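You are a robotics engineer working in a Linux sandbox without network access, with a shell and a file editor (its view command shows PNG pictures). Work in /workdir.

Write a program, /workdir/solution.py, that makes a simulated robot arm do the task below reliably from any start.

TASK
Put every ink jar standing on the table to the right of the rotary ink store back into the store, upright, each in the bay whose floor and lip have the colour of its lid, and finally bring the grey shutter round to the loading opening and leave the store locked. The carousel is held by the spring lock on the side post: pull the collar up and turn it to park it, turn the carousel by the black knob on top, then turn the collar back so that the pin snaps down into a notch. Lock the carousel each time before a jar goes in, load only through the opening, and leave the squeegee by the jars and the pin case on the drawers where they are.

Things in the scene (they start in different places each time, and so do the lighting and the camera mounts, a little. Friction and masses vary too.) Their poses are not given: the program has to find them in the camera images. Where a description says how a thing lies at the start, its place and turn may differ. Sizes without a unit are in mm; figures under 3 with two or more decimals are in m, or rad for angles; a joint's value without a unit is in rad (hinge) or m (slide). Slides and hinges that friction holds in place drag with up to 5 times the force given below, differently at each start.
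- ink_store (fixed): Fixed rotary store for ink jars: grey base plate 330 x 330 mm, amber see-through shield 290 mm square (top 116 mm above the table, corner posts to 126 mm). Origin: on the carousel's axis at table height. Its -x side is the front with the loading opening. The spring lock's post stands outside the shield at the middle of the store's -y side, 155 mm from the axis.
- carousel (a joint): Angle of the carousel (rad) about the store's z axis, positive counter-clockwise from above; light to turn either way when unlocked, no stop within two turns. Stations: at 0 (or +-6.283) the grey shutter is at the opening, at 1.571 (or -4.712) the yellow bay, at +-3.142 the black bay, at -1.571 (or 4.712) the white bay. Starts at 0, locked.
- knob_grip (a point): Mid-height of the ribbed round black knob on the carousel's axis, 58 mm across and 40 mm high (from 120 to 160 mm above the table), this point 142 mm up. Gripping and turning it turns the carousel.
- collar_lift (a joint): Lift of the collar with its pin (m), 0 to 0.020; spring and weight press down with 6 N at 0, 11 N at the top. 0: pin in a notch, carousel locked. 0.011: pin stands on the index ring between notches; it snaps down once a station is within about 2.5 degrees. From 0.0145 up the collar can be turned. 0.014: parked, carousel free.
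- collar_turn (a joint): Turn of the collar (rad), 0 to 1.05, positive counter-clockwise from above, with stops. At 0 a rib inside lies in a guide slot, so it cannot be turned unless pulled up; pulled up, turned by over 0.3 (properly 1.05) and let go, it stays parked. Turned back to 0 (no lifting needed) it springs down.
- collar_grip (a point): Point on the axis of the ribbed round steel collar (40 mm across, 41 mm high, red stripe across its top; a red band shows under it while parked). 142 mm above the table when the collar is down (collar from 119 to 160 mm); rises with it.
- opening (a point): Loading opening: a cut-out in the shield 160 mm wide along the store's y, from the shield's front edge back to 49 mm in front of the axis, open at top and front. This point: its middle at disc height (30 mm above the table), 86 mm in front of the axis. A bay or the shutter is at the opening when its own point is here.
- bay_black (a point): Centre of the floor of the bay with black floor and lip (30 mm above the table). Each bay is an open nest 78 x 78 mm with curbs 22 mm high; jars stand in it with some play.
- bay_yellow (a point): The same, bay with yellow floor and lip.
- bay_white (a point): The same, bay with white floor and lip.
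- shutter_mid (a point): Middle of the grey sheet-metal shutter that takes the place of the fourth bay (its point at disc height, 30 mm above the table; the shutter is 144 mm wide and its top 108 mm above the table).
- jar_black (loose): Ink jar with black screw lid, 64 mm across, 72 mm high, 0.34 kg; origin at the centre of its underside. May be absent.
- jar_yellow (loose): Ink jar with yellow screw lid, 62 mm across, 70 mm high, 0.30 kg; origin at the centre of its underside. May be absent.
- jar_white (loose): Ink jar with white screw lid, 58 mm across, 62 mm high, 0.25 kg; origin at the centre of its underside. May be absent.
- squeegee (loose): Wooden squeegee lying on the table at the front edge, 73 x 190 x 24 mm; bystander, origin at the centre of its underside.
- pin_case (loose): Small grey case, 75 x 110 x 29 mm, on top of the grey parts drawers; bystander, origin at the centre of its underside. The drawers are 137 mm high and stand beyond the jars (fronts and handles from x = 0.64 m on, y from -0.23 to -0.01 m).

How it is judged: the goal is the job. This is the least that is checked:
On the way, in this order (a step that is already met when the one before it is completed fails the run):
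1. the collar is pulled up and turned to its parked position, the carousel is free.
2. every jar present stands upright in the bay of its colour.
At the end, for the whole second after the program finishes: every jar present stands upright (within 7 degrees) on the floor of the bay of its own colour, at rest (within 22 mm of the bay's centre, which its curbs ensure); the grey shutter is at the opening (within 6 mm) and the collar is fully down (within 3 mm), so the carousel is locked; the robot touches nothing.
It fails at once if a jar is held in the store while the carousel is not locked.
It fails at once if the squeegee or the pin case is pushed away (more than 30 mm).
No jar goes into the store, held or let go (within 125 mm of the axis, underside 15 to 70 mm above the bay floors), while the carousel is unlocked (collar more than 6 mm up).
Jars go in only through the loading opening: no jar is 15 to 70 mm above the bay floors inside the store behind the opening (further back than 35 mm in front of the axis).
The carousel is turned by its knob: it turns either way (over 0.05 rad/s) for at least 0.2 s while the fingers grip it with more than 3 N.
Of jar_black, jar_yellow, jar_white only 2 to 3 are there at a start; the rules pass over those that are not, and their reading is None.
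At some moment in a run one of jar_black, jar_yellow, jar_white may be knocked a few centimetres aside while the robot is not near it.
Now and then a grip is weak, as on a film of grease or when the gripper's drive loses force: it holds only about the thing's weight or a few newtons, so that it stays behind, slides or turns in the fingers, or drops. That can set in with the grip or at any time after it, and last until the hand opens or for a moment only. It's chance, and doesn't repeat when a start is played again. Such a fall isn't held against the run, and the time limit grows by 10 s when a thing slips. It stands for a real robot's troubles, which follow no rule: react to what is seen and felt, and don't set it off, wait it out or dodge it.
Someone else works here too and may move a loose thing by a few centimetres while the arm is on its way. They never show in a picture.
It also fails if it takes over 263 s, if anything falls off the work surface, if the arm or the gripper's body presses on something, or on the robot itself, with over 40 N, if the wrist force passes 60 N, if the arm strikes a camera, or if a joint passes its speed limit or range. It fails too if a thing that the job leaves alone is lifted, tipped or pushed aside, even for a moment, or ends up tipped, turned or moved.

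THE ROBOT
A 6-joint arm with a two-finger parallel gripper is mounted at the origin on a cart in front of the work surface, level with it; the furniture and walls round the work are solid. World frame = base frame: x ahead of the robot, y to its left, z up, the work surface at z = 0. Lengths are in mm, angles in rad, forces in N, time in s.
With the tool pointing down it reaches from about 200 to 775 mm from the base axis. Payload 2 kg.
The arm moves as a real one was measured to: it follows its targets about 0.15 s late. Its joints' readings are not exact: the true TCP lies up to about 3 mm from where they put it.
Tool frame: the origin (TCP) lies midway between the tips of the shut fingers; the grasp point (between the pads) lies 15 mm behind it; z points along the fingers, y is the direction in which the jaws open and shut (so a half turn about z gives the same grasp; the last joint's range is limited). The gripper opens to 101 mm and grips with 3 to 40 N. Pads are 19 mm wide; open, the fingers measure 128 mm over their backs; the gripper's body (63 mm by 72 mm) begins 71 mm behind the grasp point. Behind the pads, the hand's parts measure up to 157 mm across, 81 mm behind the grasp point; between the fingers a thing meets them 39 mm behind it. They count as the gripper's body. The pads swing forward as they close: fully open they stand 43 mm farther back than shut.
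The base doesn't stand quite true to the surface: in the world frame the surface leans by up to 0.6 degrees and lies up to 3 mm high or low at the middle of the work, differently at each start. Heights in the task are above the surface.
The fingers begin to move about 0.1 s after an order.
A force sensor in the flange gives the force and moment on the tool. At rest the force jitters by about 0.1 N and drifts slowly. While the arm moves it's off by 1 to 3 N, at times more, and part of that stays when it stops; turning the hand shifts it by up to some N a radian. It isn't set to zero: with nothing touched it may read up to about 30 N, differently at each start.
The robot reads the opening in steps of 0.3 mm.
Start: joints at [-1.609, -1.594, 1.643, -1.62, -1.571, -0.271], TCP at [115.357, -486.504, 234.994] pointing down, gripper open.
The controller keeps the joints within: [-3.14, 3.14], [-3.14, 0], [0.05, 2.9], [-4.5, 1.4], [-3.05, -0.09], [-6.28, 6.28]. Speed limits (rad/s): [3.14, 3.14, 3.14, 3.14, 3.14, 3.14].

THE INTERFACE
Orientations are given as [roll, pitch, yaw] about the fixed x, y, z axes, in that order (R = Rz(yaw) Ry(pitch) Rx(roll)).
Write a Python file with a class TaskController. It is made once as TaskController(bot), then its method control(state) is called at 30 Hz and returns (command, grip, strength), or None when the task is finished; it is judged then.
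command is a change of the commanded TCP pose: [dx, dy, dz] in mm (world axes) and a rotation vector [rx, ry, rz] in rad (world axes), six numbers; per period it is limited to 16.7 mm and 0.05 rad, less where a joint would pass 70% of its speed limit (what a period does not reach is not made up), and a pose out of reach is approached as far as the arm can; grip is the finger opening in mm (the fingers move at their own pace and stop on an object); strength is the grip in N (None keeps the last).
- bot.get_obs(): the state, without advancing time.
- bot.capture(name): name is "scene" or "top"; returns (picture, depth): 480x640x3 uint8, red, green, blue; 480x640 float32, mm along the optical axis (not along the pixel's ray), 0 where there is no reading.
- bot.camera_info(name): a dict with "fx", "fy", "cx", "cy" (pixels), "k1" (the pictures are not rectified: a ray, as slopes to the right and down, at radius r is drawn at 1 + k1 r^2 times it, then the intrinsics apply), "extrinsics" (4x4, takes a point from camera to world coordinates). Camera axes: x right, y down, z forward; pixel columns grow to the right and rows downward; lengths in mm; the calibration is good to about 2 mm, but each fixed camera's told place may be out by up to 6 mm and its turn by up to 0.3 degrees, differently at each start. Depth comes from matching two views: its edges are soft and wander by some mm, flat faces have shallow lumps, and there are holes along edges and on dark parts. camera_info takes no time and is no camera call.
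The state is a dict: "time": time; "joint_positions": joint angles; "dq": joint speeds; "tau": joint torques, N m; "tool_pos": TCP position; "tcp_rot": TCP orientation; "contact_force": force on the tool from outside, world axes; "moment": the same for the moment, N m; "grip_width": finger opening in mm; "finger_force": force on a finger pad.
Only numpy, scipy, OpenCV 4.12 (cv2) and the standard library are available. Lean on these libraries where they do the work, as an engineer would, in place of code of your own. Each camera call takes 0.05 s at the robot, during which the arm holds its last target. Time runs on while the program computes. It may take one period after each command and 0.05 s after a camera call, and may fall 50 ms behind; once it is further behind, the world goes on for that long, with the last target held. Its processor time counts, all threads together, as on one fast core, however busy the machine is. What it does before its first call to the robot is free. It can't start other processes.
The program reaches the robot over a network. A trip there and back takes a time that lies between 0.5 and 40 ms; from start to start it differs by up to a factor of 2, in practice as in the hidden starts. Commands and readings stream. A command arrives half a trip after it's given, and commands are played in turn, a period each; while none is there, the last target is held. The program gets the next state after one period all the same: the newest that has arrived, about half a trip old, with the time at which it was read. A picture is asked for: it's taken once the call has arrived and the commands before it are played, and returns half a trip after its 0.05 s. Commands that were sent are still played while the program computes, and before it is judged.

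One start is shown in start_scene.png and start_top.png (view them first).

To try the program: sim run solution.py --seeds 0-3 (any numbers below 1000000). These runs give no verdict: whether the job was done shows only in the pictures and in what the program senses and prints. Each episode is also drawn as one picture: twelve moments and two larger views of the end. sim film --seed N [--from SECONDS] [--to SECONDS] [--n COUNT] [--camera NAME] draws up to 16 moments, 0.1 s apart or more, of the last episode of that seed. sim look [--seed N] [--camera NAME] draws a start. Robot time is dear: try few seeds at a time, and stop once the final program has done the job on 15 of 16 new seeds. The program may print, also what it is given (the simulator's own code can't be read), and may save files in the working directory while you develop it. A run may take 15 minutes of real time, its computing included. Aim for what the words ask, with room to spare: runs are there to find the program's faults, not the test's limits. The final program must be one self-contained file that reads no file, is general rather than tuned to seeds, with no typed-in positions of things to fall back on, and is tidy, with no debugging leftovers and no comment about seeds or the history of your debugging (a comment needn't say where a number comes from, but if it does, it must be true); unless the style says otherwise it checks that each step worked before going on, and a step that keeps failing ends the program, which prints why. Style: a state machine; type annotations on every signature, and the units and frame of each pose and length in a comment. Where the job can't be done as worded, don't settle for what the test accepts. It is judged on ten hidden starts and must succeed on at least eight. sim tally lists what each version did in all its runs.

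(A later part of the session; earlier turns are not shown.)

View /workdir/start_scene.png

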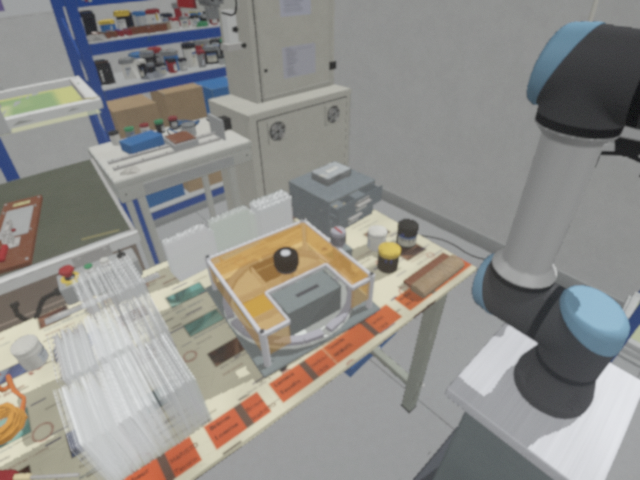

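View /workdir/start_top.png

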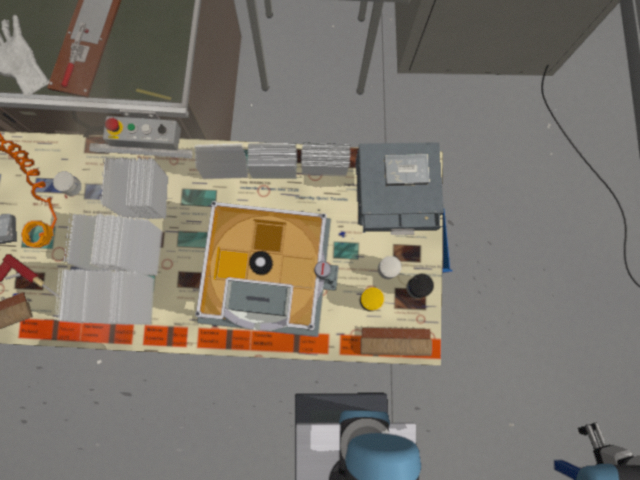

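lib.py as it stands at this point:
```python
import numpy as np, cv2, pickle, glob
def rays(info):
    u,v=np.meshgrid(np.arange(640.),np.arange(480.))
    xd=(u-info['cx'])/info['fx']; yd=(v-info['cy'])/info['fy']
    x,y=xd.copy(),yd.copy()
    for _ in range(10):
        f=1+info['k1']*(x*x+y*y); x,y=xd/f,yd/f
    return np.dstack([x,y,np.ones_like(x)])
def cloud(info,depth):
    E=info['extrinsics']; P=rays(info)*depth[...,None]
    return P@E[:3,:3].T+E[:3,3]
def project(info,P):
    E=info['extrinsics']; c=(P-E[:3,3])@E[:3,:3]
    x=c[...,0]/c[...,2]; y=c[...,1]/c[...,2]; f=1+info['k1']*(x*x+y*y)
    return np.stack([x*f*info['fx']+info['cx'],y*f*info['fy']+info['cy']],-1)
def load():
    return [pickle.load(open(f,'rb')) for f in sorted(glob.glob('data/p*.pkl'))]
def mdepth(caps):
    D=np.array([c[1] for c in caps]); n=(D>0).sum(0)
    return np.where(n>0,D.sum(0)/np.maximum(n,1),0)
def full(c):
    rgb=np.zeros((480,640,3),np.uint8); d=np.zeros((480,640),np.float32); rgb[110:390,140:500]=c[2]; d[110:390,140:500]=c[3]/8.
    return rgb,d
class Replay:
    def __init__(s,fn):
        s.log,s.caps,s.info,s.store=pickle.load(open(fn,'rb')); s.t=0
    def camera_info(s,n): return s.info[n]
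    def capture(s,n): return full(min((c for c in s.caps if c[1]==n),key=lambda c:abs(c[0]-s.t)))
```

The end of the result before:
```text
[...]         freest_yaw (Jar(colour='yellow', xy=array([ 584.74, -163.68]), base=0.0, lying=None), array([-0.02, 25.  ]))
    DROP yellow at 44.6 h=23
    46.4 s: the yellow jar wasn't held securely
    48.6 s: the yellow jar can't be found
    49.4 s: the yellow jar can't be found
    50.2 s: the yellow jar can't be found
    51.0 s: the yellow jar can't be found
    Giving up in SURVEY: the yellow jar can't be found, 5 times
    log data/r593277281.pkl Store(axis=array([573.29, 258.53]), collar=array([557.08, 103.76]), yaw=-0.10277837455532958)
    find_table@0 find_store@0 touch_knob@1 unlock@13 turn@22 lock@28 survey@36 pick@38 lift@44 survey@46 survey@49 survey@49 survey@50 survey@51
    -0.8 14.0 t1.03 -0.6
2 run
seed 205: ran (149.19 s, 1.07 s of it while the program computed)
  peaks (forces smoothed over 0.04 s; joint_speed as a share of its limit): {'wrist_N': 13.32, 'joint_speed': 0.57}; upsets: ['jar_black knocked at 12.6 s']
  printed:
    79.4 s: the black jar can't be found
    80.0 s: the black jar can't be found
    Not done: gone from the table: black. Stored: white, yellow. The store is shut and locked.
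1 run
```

```bash
cd /workdir; md5sum solution.py; cp $(ls -t pics/film_*_14.png | head -1) o3.png; sim run solution.py --seeds 300-307 | grep -v drawn; sim run solution.py --seeds 308-315 | grep -v drawn
```

View /workdir/o3.png

```text
3a8a6e4896f3786d9fad1c934b46d820  solution.py
seed 300: ran (126.99 s, 1.35 s of it while the program computed)
  peaks (forces smoothed over 0.04 s; joint_speed as a share of its limit): {'wrist_N': 15.27, 'joint_speed': 0.54}; upsets: ['jar_black was moved 15 mm at 37.2 s']
  printed:
    Done. Stored: black, white. The store is shut and locked.
seed 301: ran (167.09 s, 2.02 s of it while the program computed)
  peaks (forces smoothed over 0.04 s; joint_speed as a share of its limit): {'wrist_N': 14.56, 'joint_speed': 0.58}; upsets: ['jar_black was moved 23 mm at 37.5 s']
  printed:
    Done. Stored: black, white, yellow. The store is shut and locked.
seed 302: ran (170.21 s, 1.97 s of it while the program computed)
  peaks (forces smoothed over 0.04 s; joint_speed as a share of its limit): {'wrist_N': 14.39, 'joint_speed': 0.49}; upsets: ['jar_black was moved 35 mm at 37.1 s']
  printed:
    Done. Stored: black, white, yellow. The store is shut and locked.
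seed 303: ran (127.95 s, 1.78 s of it while the program computed)
  peaks (forces smoothed over 0.04 s; joint_speed as a share of its limit): {'wrist_N': 14.35, 'joint_speed': 0.58}; upsets: ['jar_yellow knocked at 54.3 s']
  printed:
    Done. Stored: black, yellow. The store is shut and locked.
seed 304: ran (126.7 s, 0.93 s of it while the program computed)
  peaks (forces smoothed over 0.04 s; joint_speed as a share of its limit): {'wrist_N': 14.44, 'joint_speed': 0.55}
  printed:
    Done. Stored: black, yellow. The store is shut and locked.
seed 305: ran (127.71 s, 0.82 s of it while the program computed)
  peaks (forces smoothed over 0.04 s; joint_speed as a share of its limit): {'wrist_N': 14.82, 'joint_speed': 0.57}; upsets: ['jar_black was moved 32 mm at 3.1 s', 'jar_black knocked at 17.0 s']
  printed:
    Done. Stored: black, white. The store is shut and locked.
seed 306: ran (124.32 s, 0.66 s of it while the program computed)
  peaks (forces smoothed over 0.04 s; joint_speed as a share of its limit): {'wrist_N': 14.82, 'joint_speed': 0.56}; upsets: ['jar_black was moved 31 mm at 2.6 s']
  printed:
    Done. Stored: black, white. The store is shut and locked.
seed 307: ran (124.87 s, 0.36 s of it while the program computed)
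  peaks (forces smoothed over 0.04 s; joint_speed as a share of its limit): {'wrist_N': 14.7, 'joint_speed': 0.53}
  printed:
    Done. Stored: white, yellow. The store is shut and locked.
8 run
seed 308: ran (177.14 s, 1.32 s of it while the program computed)
  peaks (forces smoothed over 0.04 s; joint_speed as a share of its limit): {'wrist_N': 14.38, 'joint_speed': 0.54}; upsets: ['jar_black was moved 21 mm at 2.6 s', 'jar_yellow knocked at 53.4 s']
  printed:
    88.5 s: the black jar wasn't held securely
    Done. Stored: black, white, yellow. The store is shut and locked.
seed 309: ran (126.94 s, 0.69 s of it while the program computed)
  peaks (forces smoothed over 0.04 s; joint_speed as a share of its limit): {'wrist_N': 14.64, 'joint_speed': 0.54}; upsets: ['jar_black knocked at 36.1 s']
  printed:
    Done. Stored: black, white. The store is shut and locked.
seed 310: ran (136.31 s, 0.83 s of it while the program computed)
  peaks (forces smoothed over 0.04 s; joint_speed as a share of its limit): {'wrist_N': 14.58, 'joint_speed': 0.51}
  printed:
    47.0 s: the black jar wasn't held securely
    Done. Stored: black, white. The store is shut and locked.
seed 311: ran (177.0 s, 1.13 s of it while the program computed)
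  peaks (forces smoothed over 0.04 s; joint_speed as a share of its limit): {'wrist_N': 15.56, 'joint_speed': 0.52}; upsets: ['jar_yellow knocked at 35.6 s']
  printed:
    130.8 s: the white jar wasn't held securely
    Done. Stored: black, white, yellow. The store is shut and locked.
seed 312: ran (167.84 s, 0.78 s of it while the program computed)
  peaks (forces smoothed over 0.04 s; joint_speed as a share of its limit): {'wrist_N': 14.27, 'joint_speed': 0.45}; upsets: ['jar_black knocked at 19.4 s', 'jar_black was moved 31 mm at 38.7 s']
  printed:
    Done. Stored: black, white, yellow. The store is shut and locked.
seed 313: ran (126.42 s, 0.43 s of it while the program computed)
  peaks (forces smoothed over 0.04 s; joint_speed as a share of its limit): {'wrist_N': 14.7, 'joint_speed': 0.58}; upsets: ['jar_yellow was moved 16 mm at 2.1 s', 'jar_white knocked at 49.4 s']
  printed:
    Done. Stored: white, yellow. The store is shut and locked.
seed 314: ran (170.37 s, 0.9 s of it while the program computed)
  peaks (forces smoothed over 0.04 s; joint_speed as a share of its limit): {'wrist_N': 13.02, 'joint_speed': 0.52}; upsets: ['jar_black was moved 18 mm at 14.1 s', 'jar_yellow knocked at 34.0 s']
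  printed:
    Done. Stored: black, white, yellow. The store is shut and locked.
seed 315: ran (179.47 s, 1.72 s of it while the program computed)
  peaks (forces smoothed over 0.04 s; joint_speed as a share of its limit): {'wrist_N': 14.74, 'joint_speed': 0.53}; upsets: ['jar_yellow knocked at 64.5 s']
  printed:
    46.1 s: the yellow jar wasn't held securely
    Done. Stored: black, white, yellow. The store is shut and locked.
8 run
```

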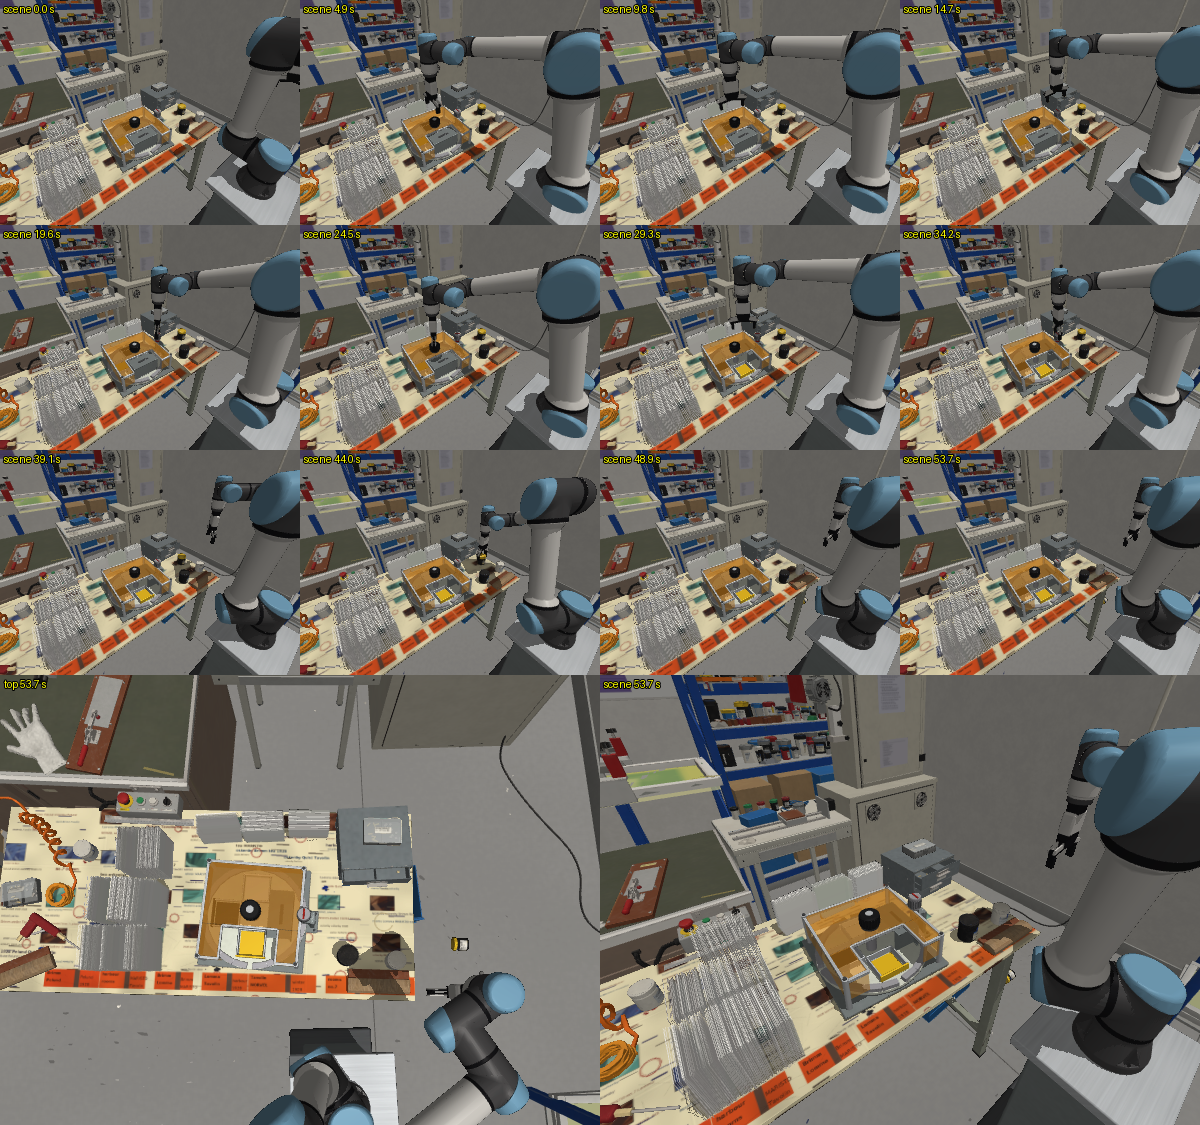

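```bash
cd /workdir; sim film --seed 308 --from 86.4 --to 88.5 --n 8; sim film --seed 310 --from 44.9 --to 47 --n 8; sim film --seed 311 --from 128.7 --to 130.8 --n 8; sim film --seed 315 --from 44 --to 46.1 --n 8; python3 - <<'E'
import cv2,glob,numpy as np,os
last=lambda p:sorted(glob.glob(p),key=os.path.getmtime)[-1]
T=[]
for s in range(300,316):
    im=cv2.imread(last('pics/film_*_%d.png'%s))
    t=np.vstack([cv2.resize(im[800:1010,160:440],(476,357),interpolation=cv2.INTER_CUBIC)]); cv2.putText(t,str(s),(4,20),0,.7,(0,0,255),2); T.append(t)
cv2.imwrite('o1.png',np.vstack([np.hstack(T[i:i+4]) for i in range(0,16,4)]))
R=[]
for s in(308,310,311,315):
    im=cv2.imread(last('pics/part_*_%d.png'%s)); h,w=im.shape[0]//3,im.shape[1]//3
    R.append(np.hstack([cv2.resize(im[i//3*h+int(h*.3):i//3*h+int(h*.65),i%3*w+int(w*.5):i%3*w+int(w*.76)],(240,240),interpolation=cv2.INTER_CUBIC) for i in range(8)]))
cv2.imwrite('o2.png',np.vstack(R))
E
sim tally | tail -30
```

View /workdir/o1.png

View /workdir/o2.png

```text
picture: /workdir/pics/part_7_308.png
picture: /workdir/pics/part_8_310.png
picture: /workdir/pics/part_9_311.png
picture: /workdir/pics/part_10_315.png
versions 1-4: 22 runs
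version 5, dev.py: 4 runs, on seeds 9-12; peak wrist force 15 N, highest fall 663 mm, largest shift of a thing to be left alone 28 mm
version 6, dev.py: 4 runs, on seeds 12-15; peak wrist force 68 N, highest fall 29 mm, largest shift of a thing to be left alone 20 mm
version 7, dev.py: 4 runs, on seeds 12-15; peak wrist force 38 N, highest fall 68 mm, largest shift of a thing to be left alone 10 mm
version 8, dev.py: 4 runs, on seeds 12-15; peak wrist force 15 N, highest fall 0 mm, largest shift of a thing to be left alone 9 mm
version 9, dev2.py: 2 runs, on seeds 16-17; peak wrist force 21 N, highest fall 0 mm, largest shift of a thing to be left alone 18 mm
version 10, dev.py: 2 runs, on seeds 12-13; peak wrist force 36 N, highest fall 0 mm, largest shift of a thing to be left alone 0 mm
version 11, solution.py: 8 runs, on seeds 100-107; peak wrist force 57 N, highest fall 1 mm, largest shift of a thing to be left alone 0 mm
version 12, dev.py: 1 runs, on seeds 100; peak wrist force 17 N, highest fall 1 mm, largest shift of a thing to be left alone 0 mm
version 13, dev.py: 4 runs, on seeds 12,14,16,100; peak wrist force 34 N, highest fall 14 mm, largest shift of a thing to be left alone 9 mm
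version 14, solution.py: 8 runs, on seeds 200-207; peak wrist force 15 N, highest fall 748 mm, largest shift of a thing to be left alone 0 mm
version 15, dev.py: 2 runs, on seeds 12,14; peak wrist force 15 N, highest fall 736 mm, largest shift of a thing to be left alone 9 mm
version 16, solution.py as it stands: 17 runs, on seeds 205,300-315; peak wrist force 16 N, highest fall 682 mm, largest shift of a thing to be left alone 0 mm
```

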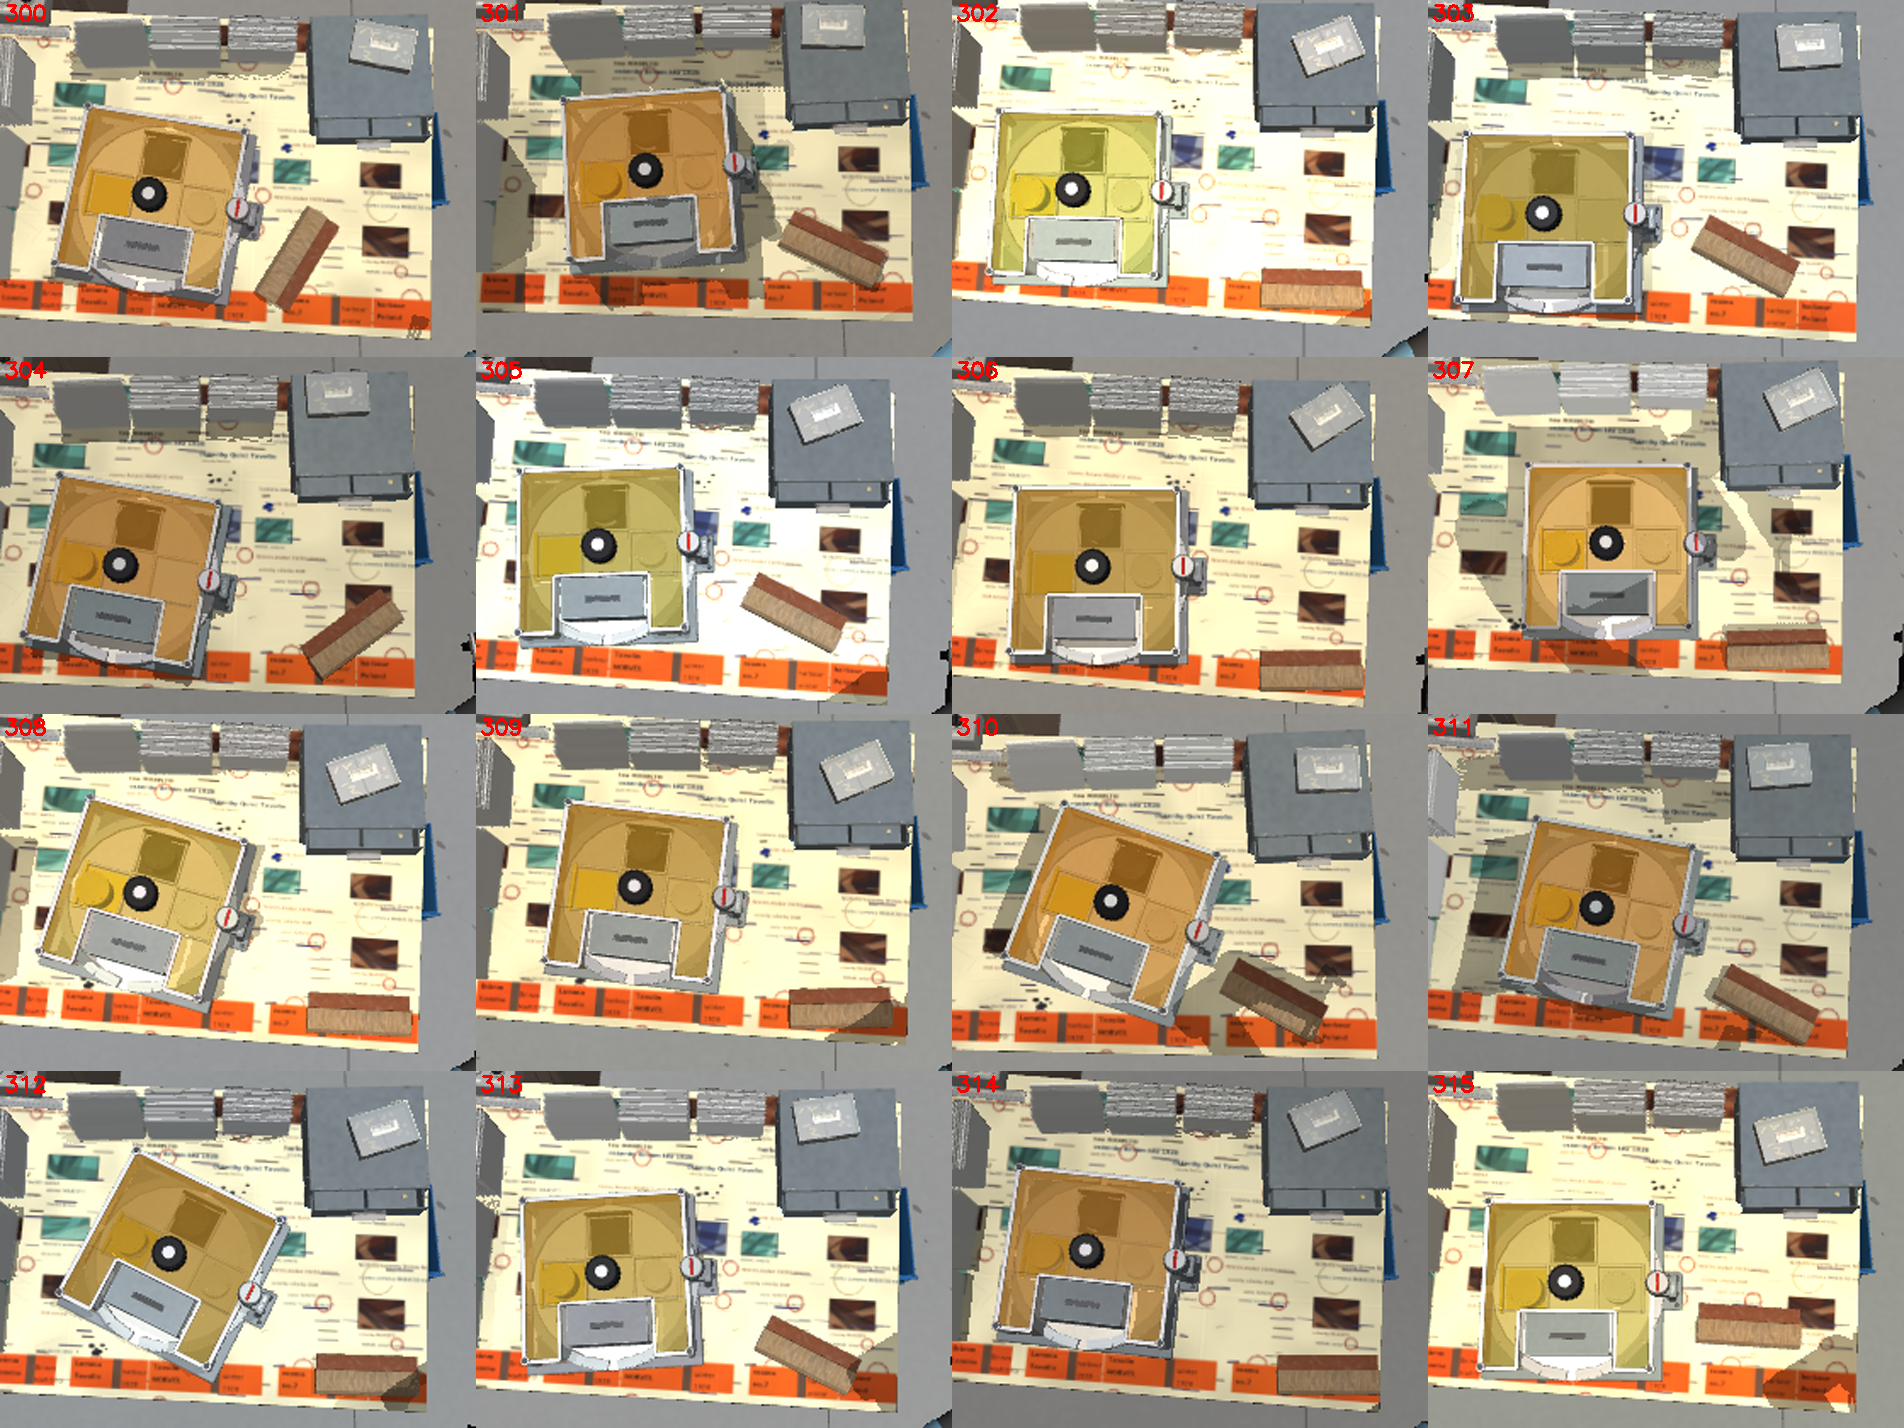

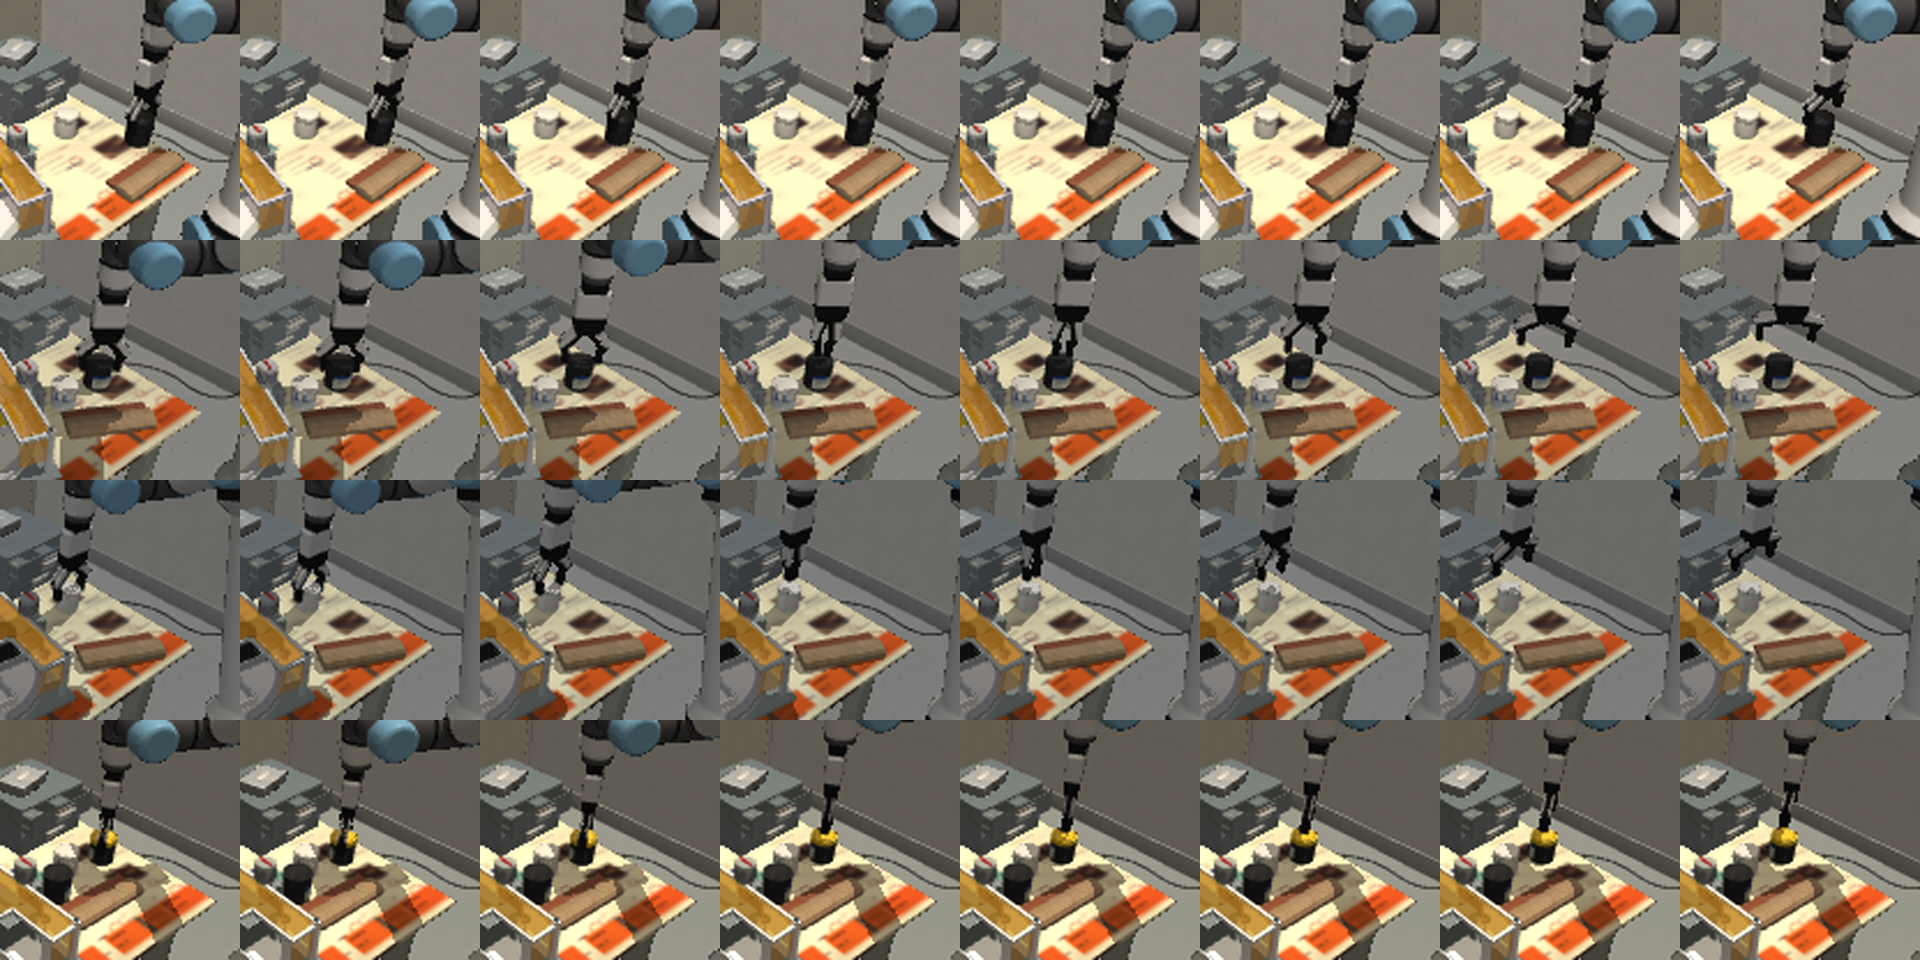

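```bash
cd /workdir; python3 - <<'E'
from lib import *
R=[]
for f in('data/r635744967.pkl','data/r742576896.pkl'):
    b=Replay(f); tt=sorted({round(c[0],2) for c in b.caps if c[1]=='top'})[1:]
    pick=[tt[0],tt[1],tt[2],tt[-4],tt[-3],tt[-2],tt[-1]]; row=[]
    b.t=tt[0]; ref=b.capture('top')[0]
    for t in pick:
        b.t=t; im=b.capture('top')[0]; x=cv2.resize(im[265:365,335:455,::-1],None,fx=2.25,fy=2.25,interpolation=cv2.INTER_CUBIC)
        P=None; d=cv2.resize(cv2.absdiff(im,b.capture('top')[0] if t==tt[0] else prev)[265:365,335:455],None,fx=2.25,fy=2.25); prev=im
        cv2.putText(x,'%.0f s'%t,(4,16),0,.6,(0,0,255),2); row.append(np.vstack([x,cv2.multiply(d,(3,3,3,3))]))
    R.append(np.hstack(row))
cv2.imwrite('o1.png',np.vstack(R))
E
```

View /workdir/o1.png

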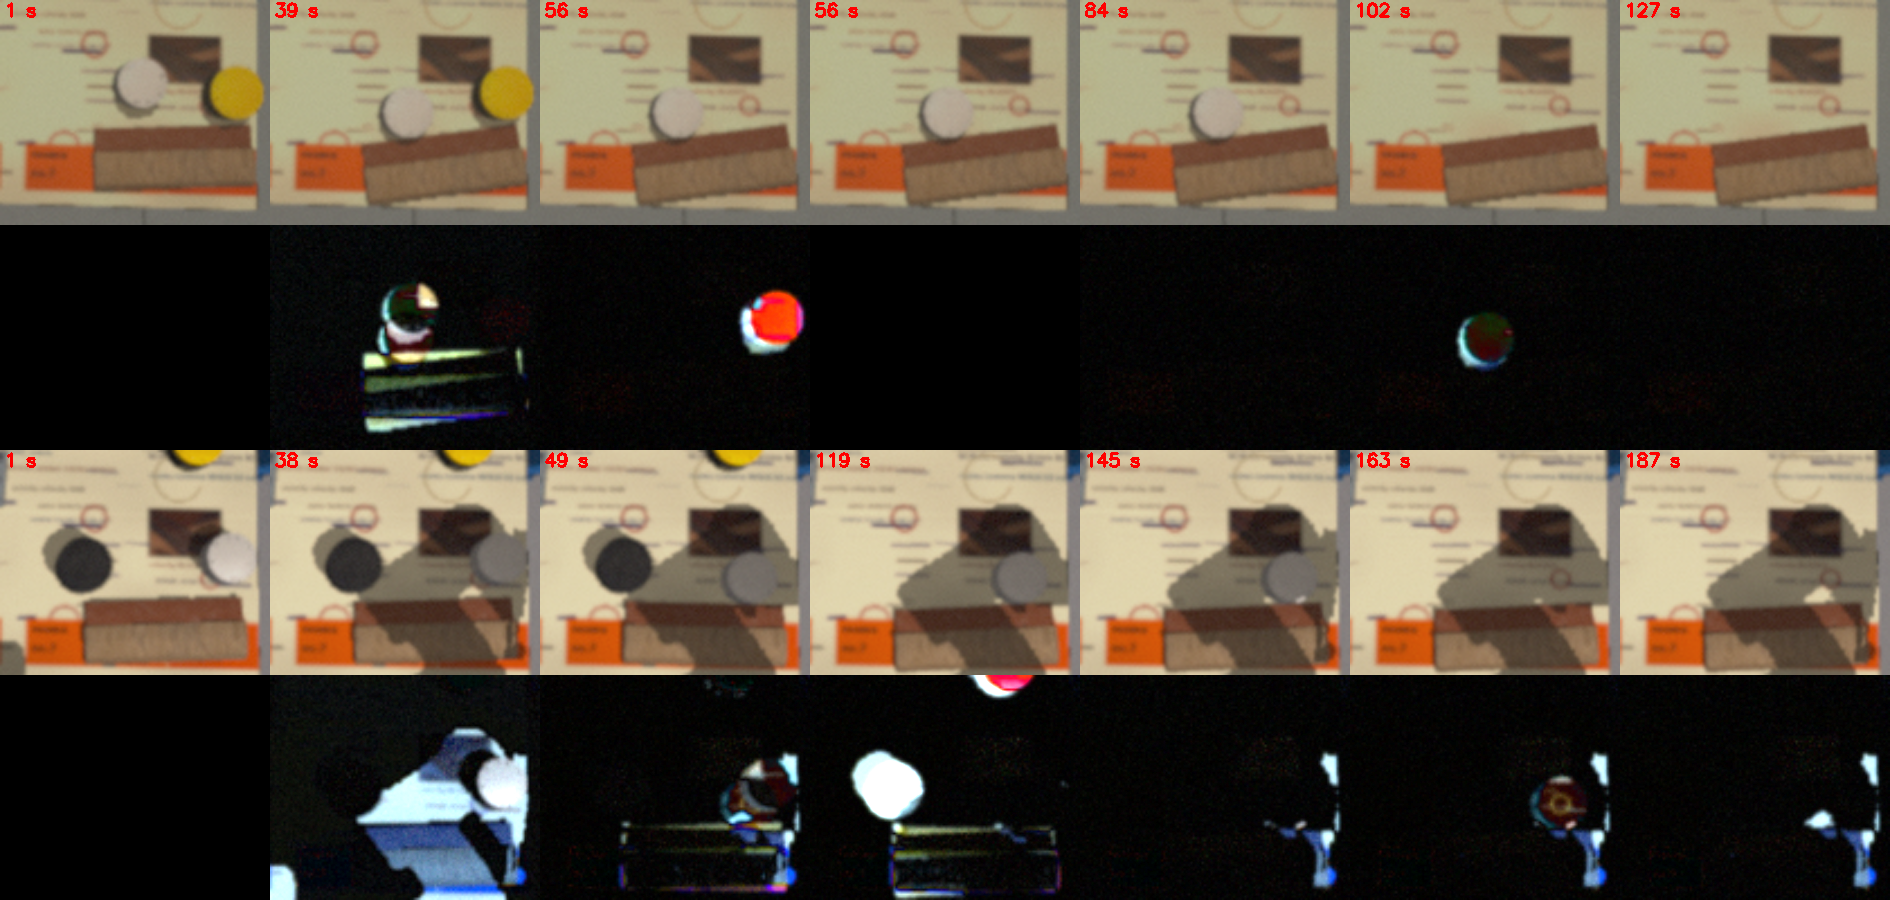

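```bash
cd /workdir; rm -rf data __pycache__ v*.py inj*.py dev*.py shim.py exp1.py probe.py plot.py lib.py o[123].png out.txt last.txt; md5sum solution.py; grep -nE 'open\(|pickle|seed' solution.py; wc -l solution.py; ls
```

```text
3a8a6e4896f3786d9fad1c934b46d820  solution.py
1022 solution.py
pics
solution.py
start_scene.png
start_top.png
```

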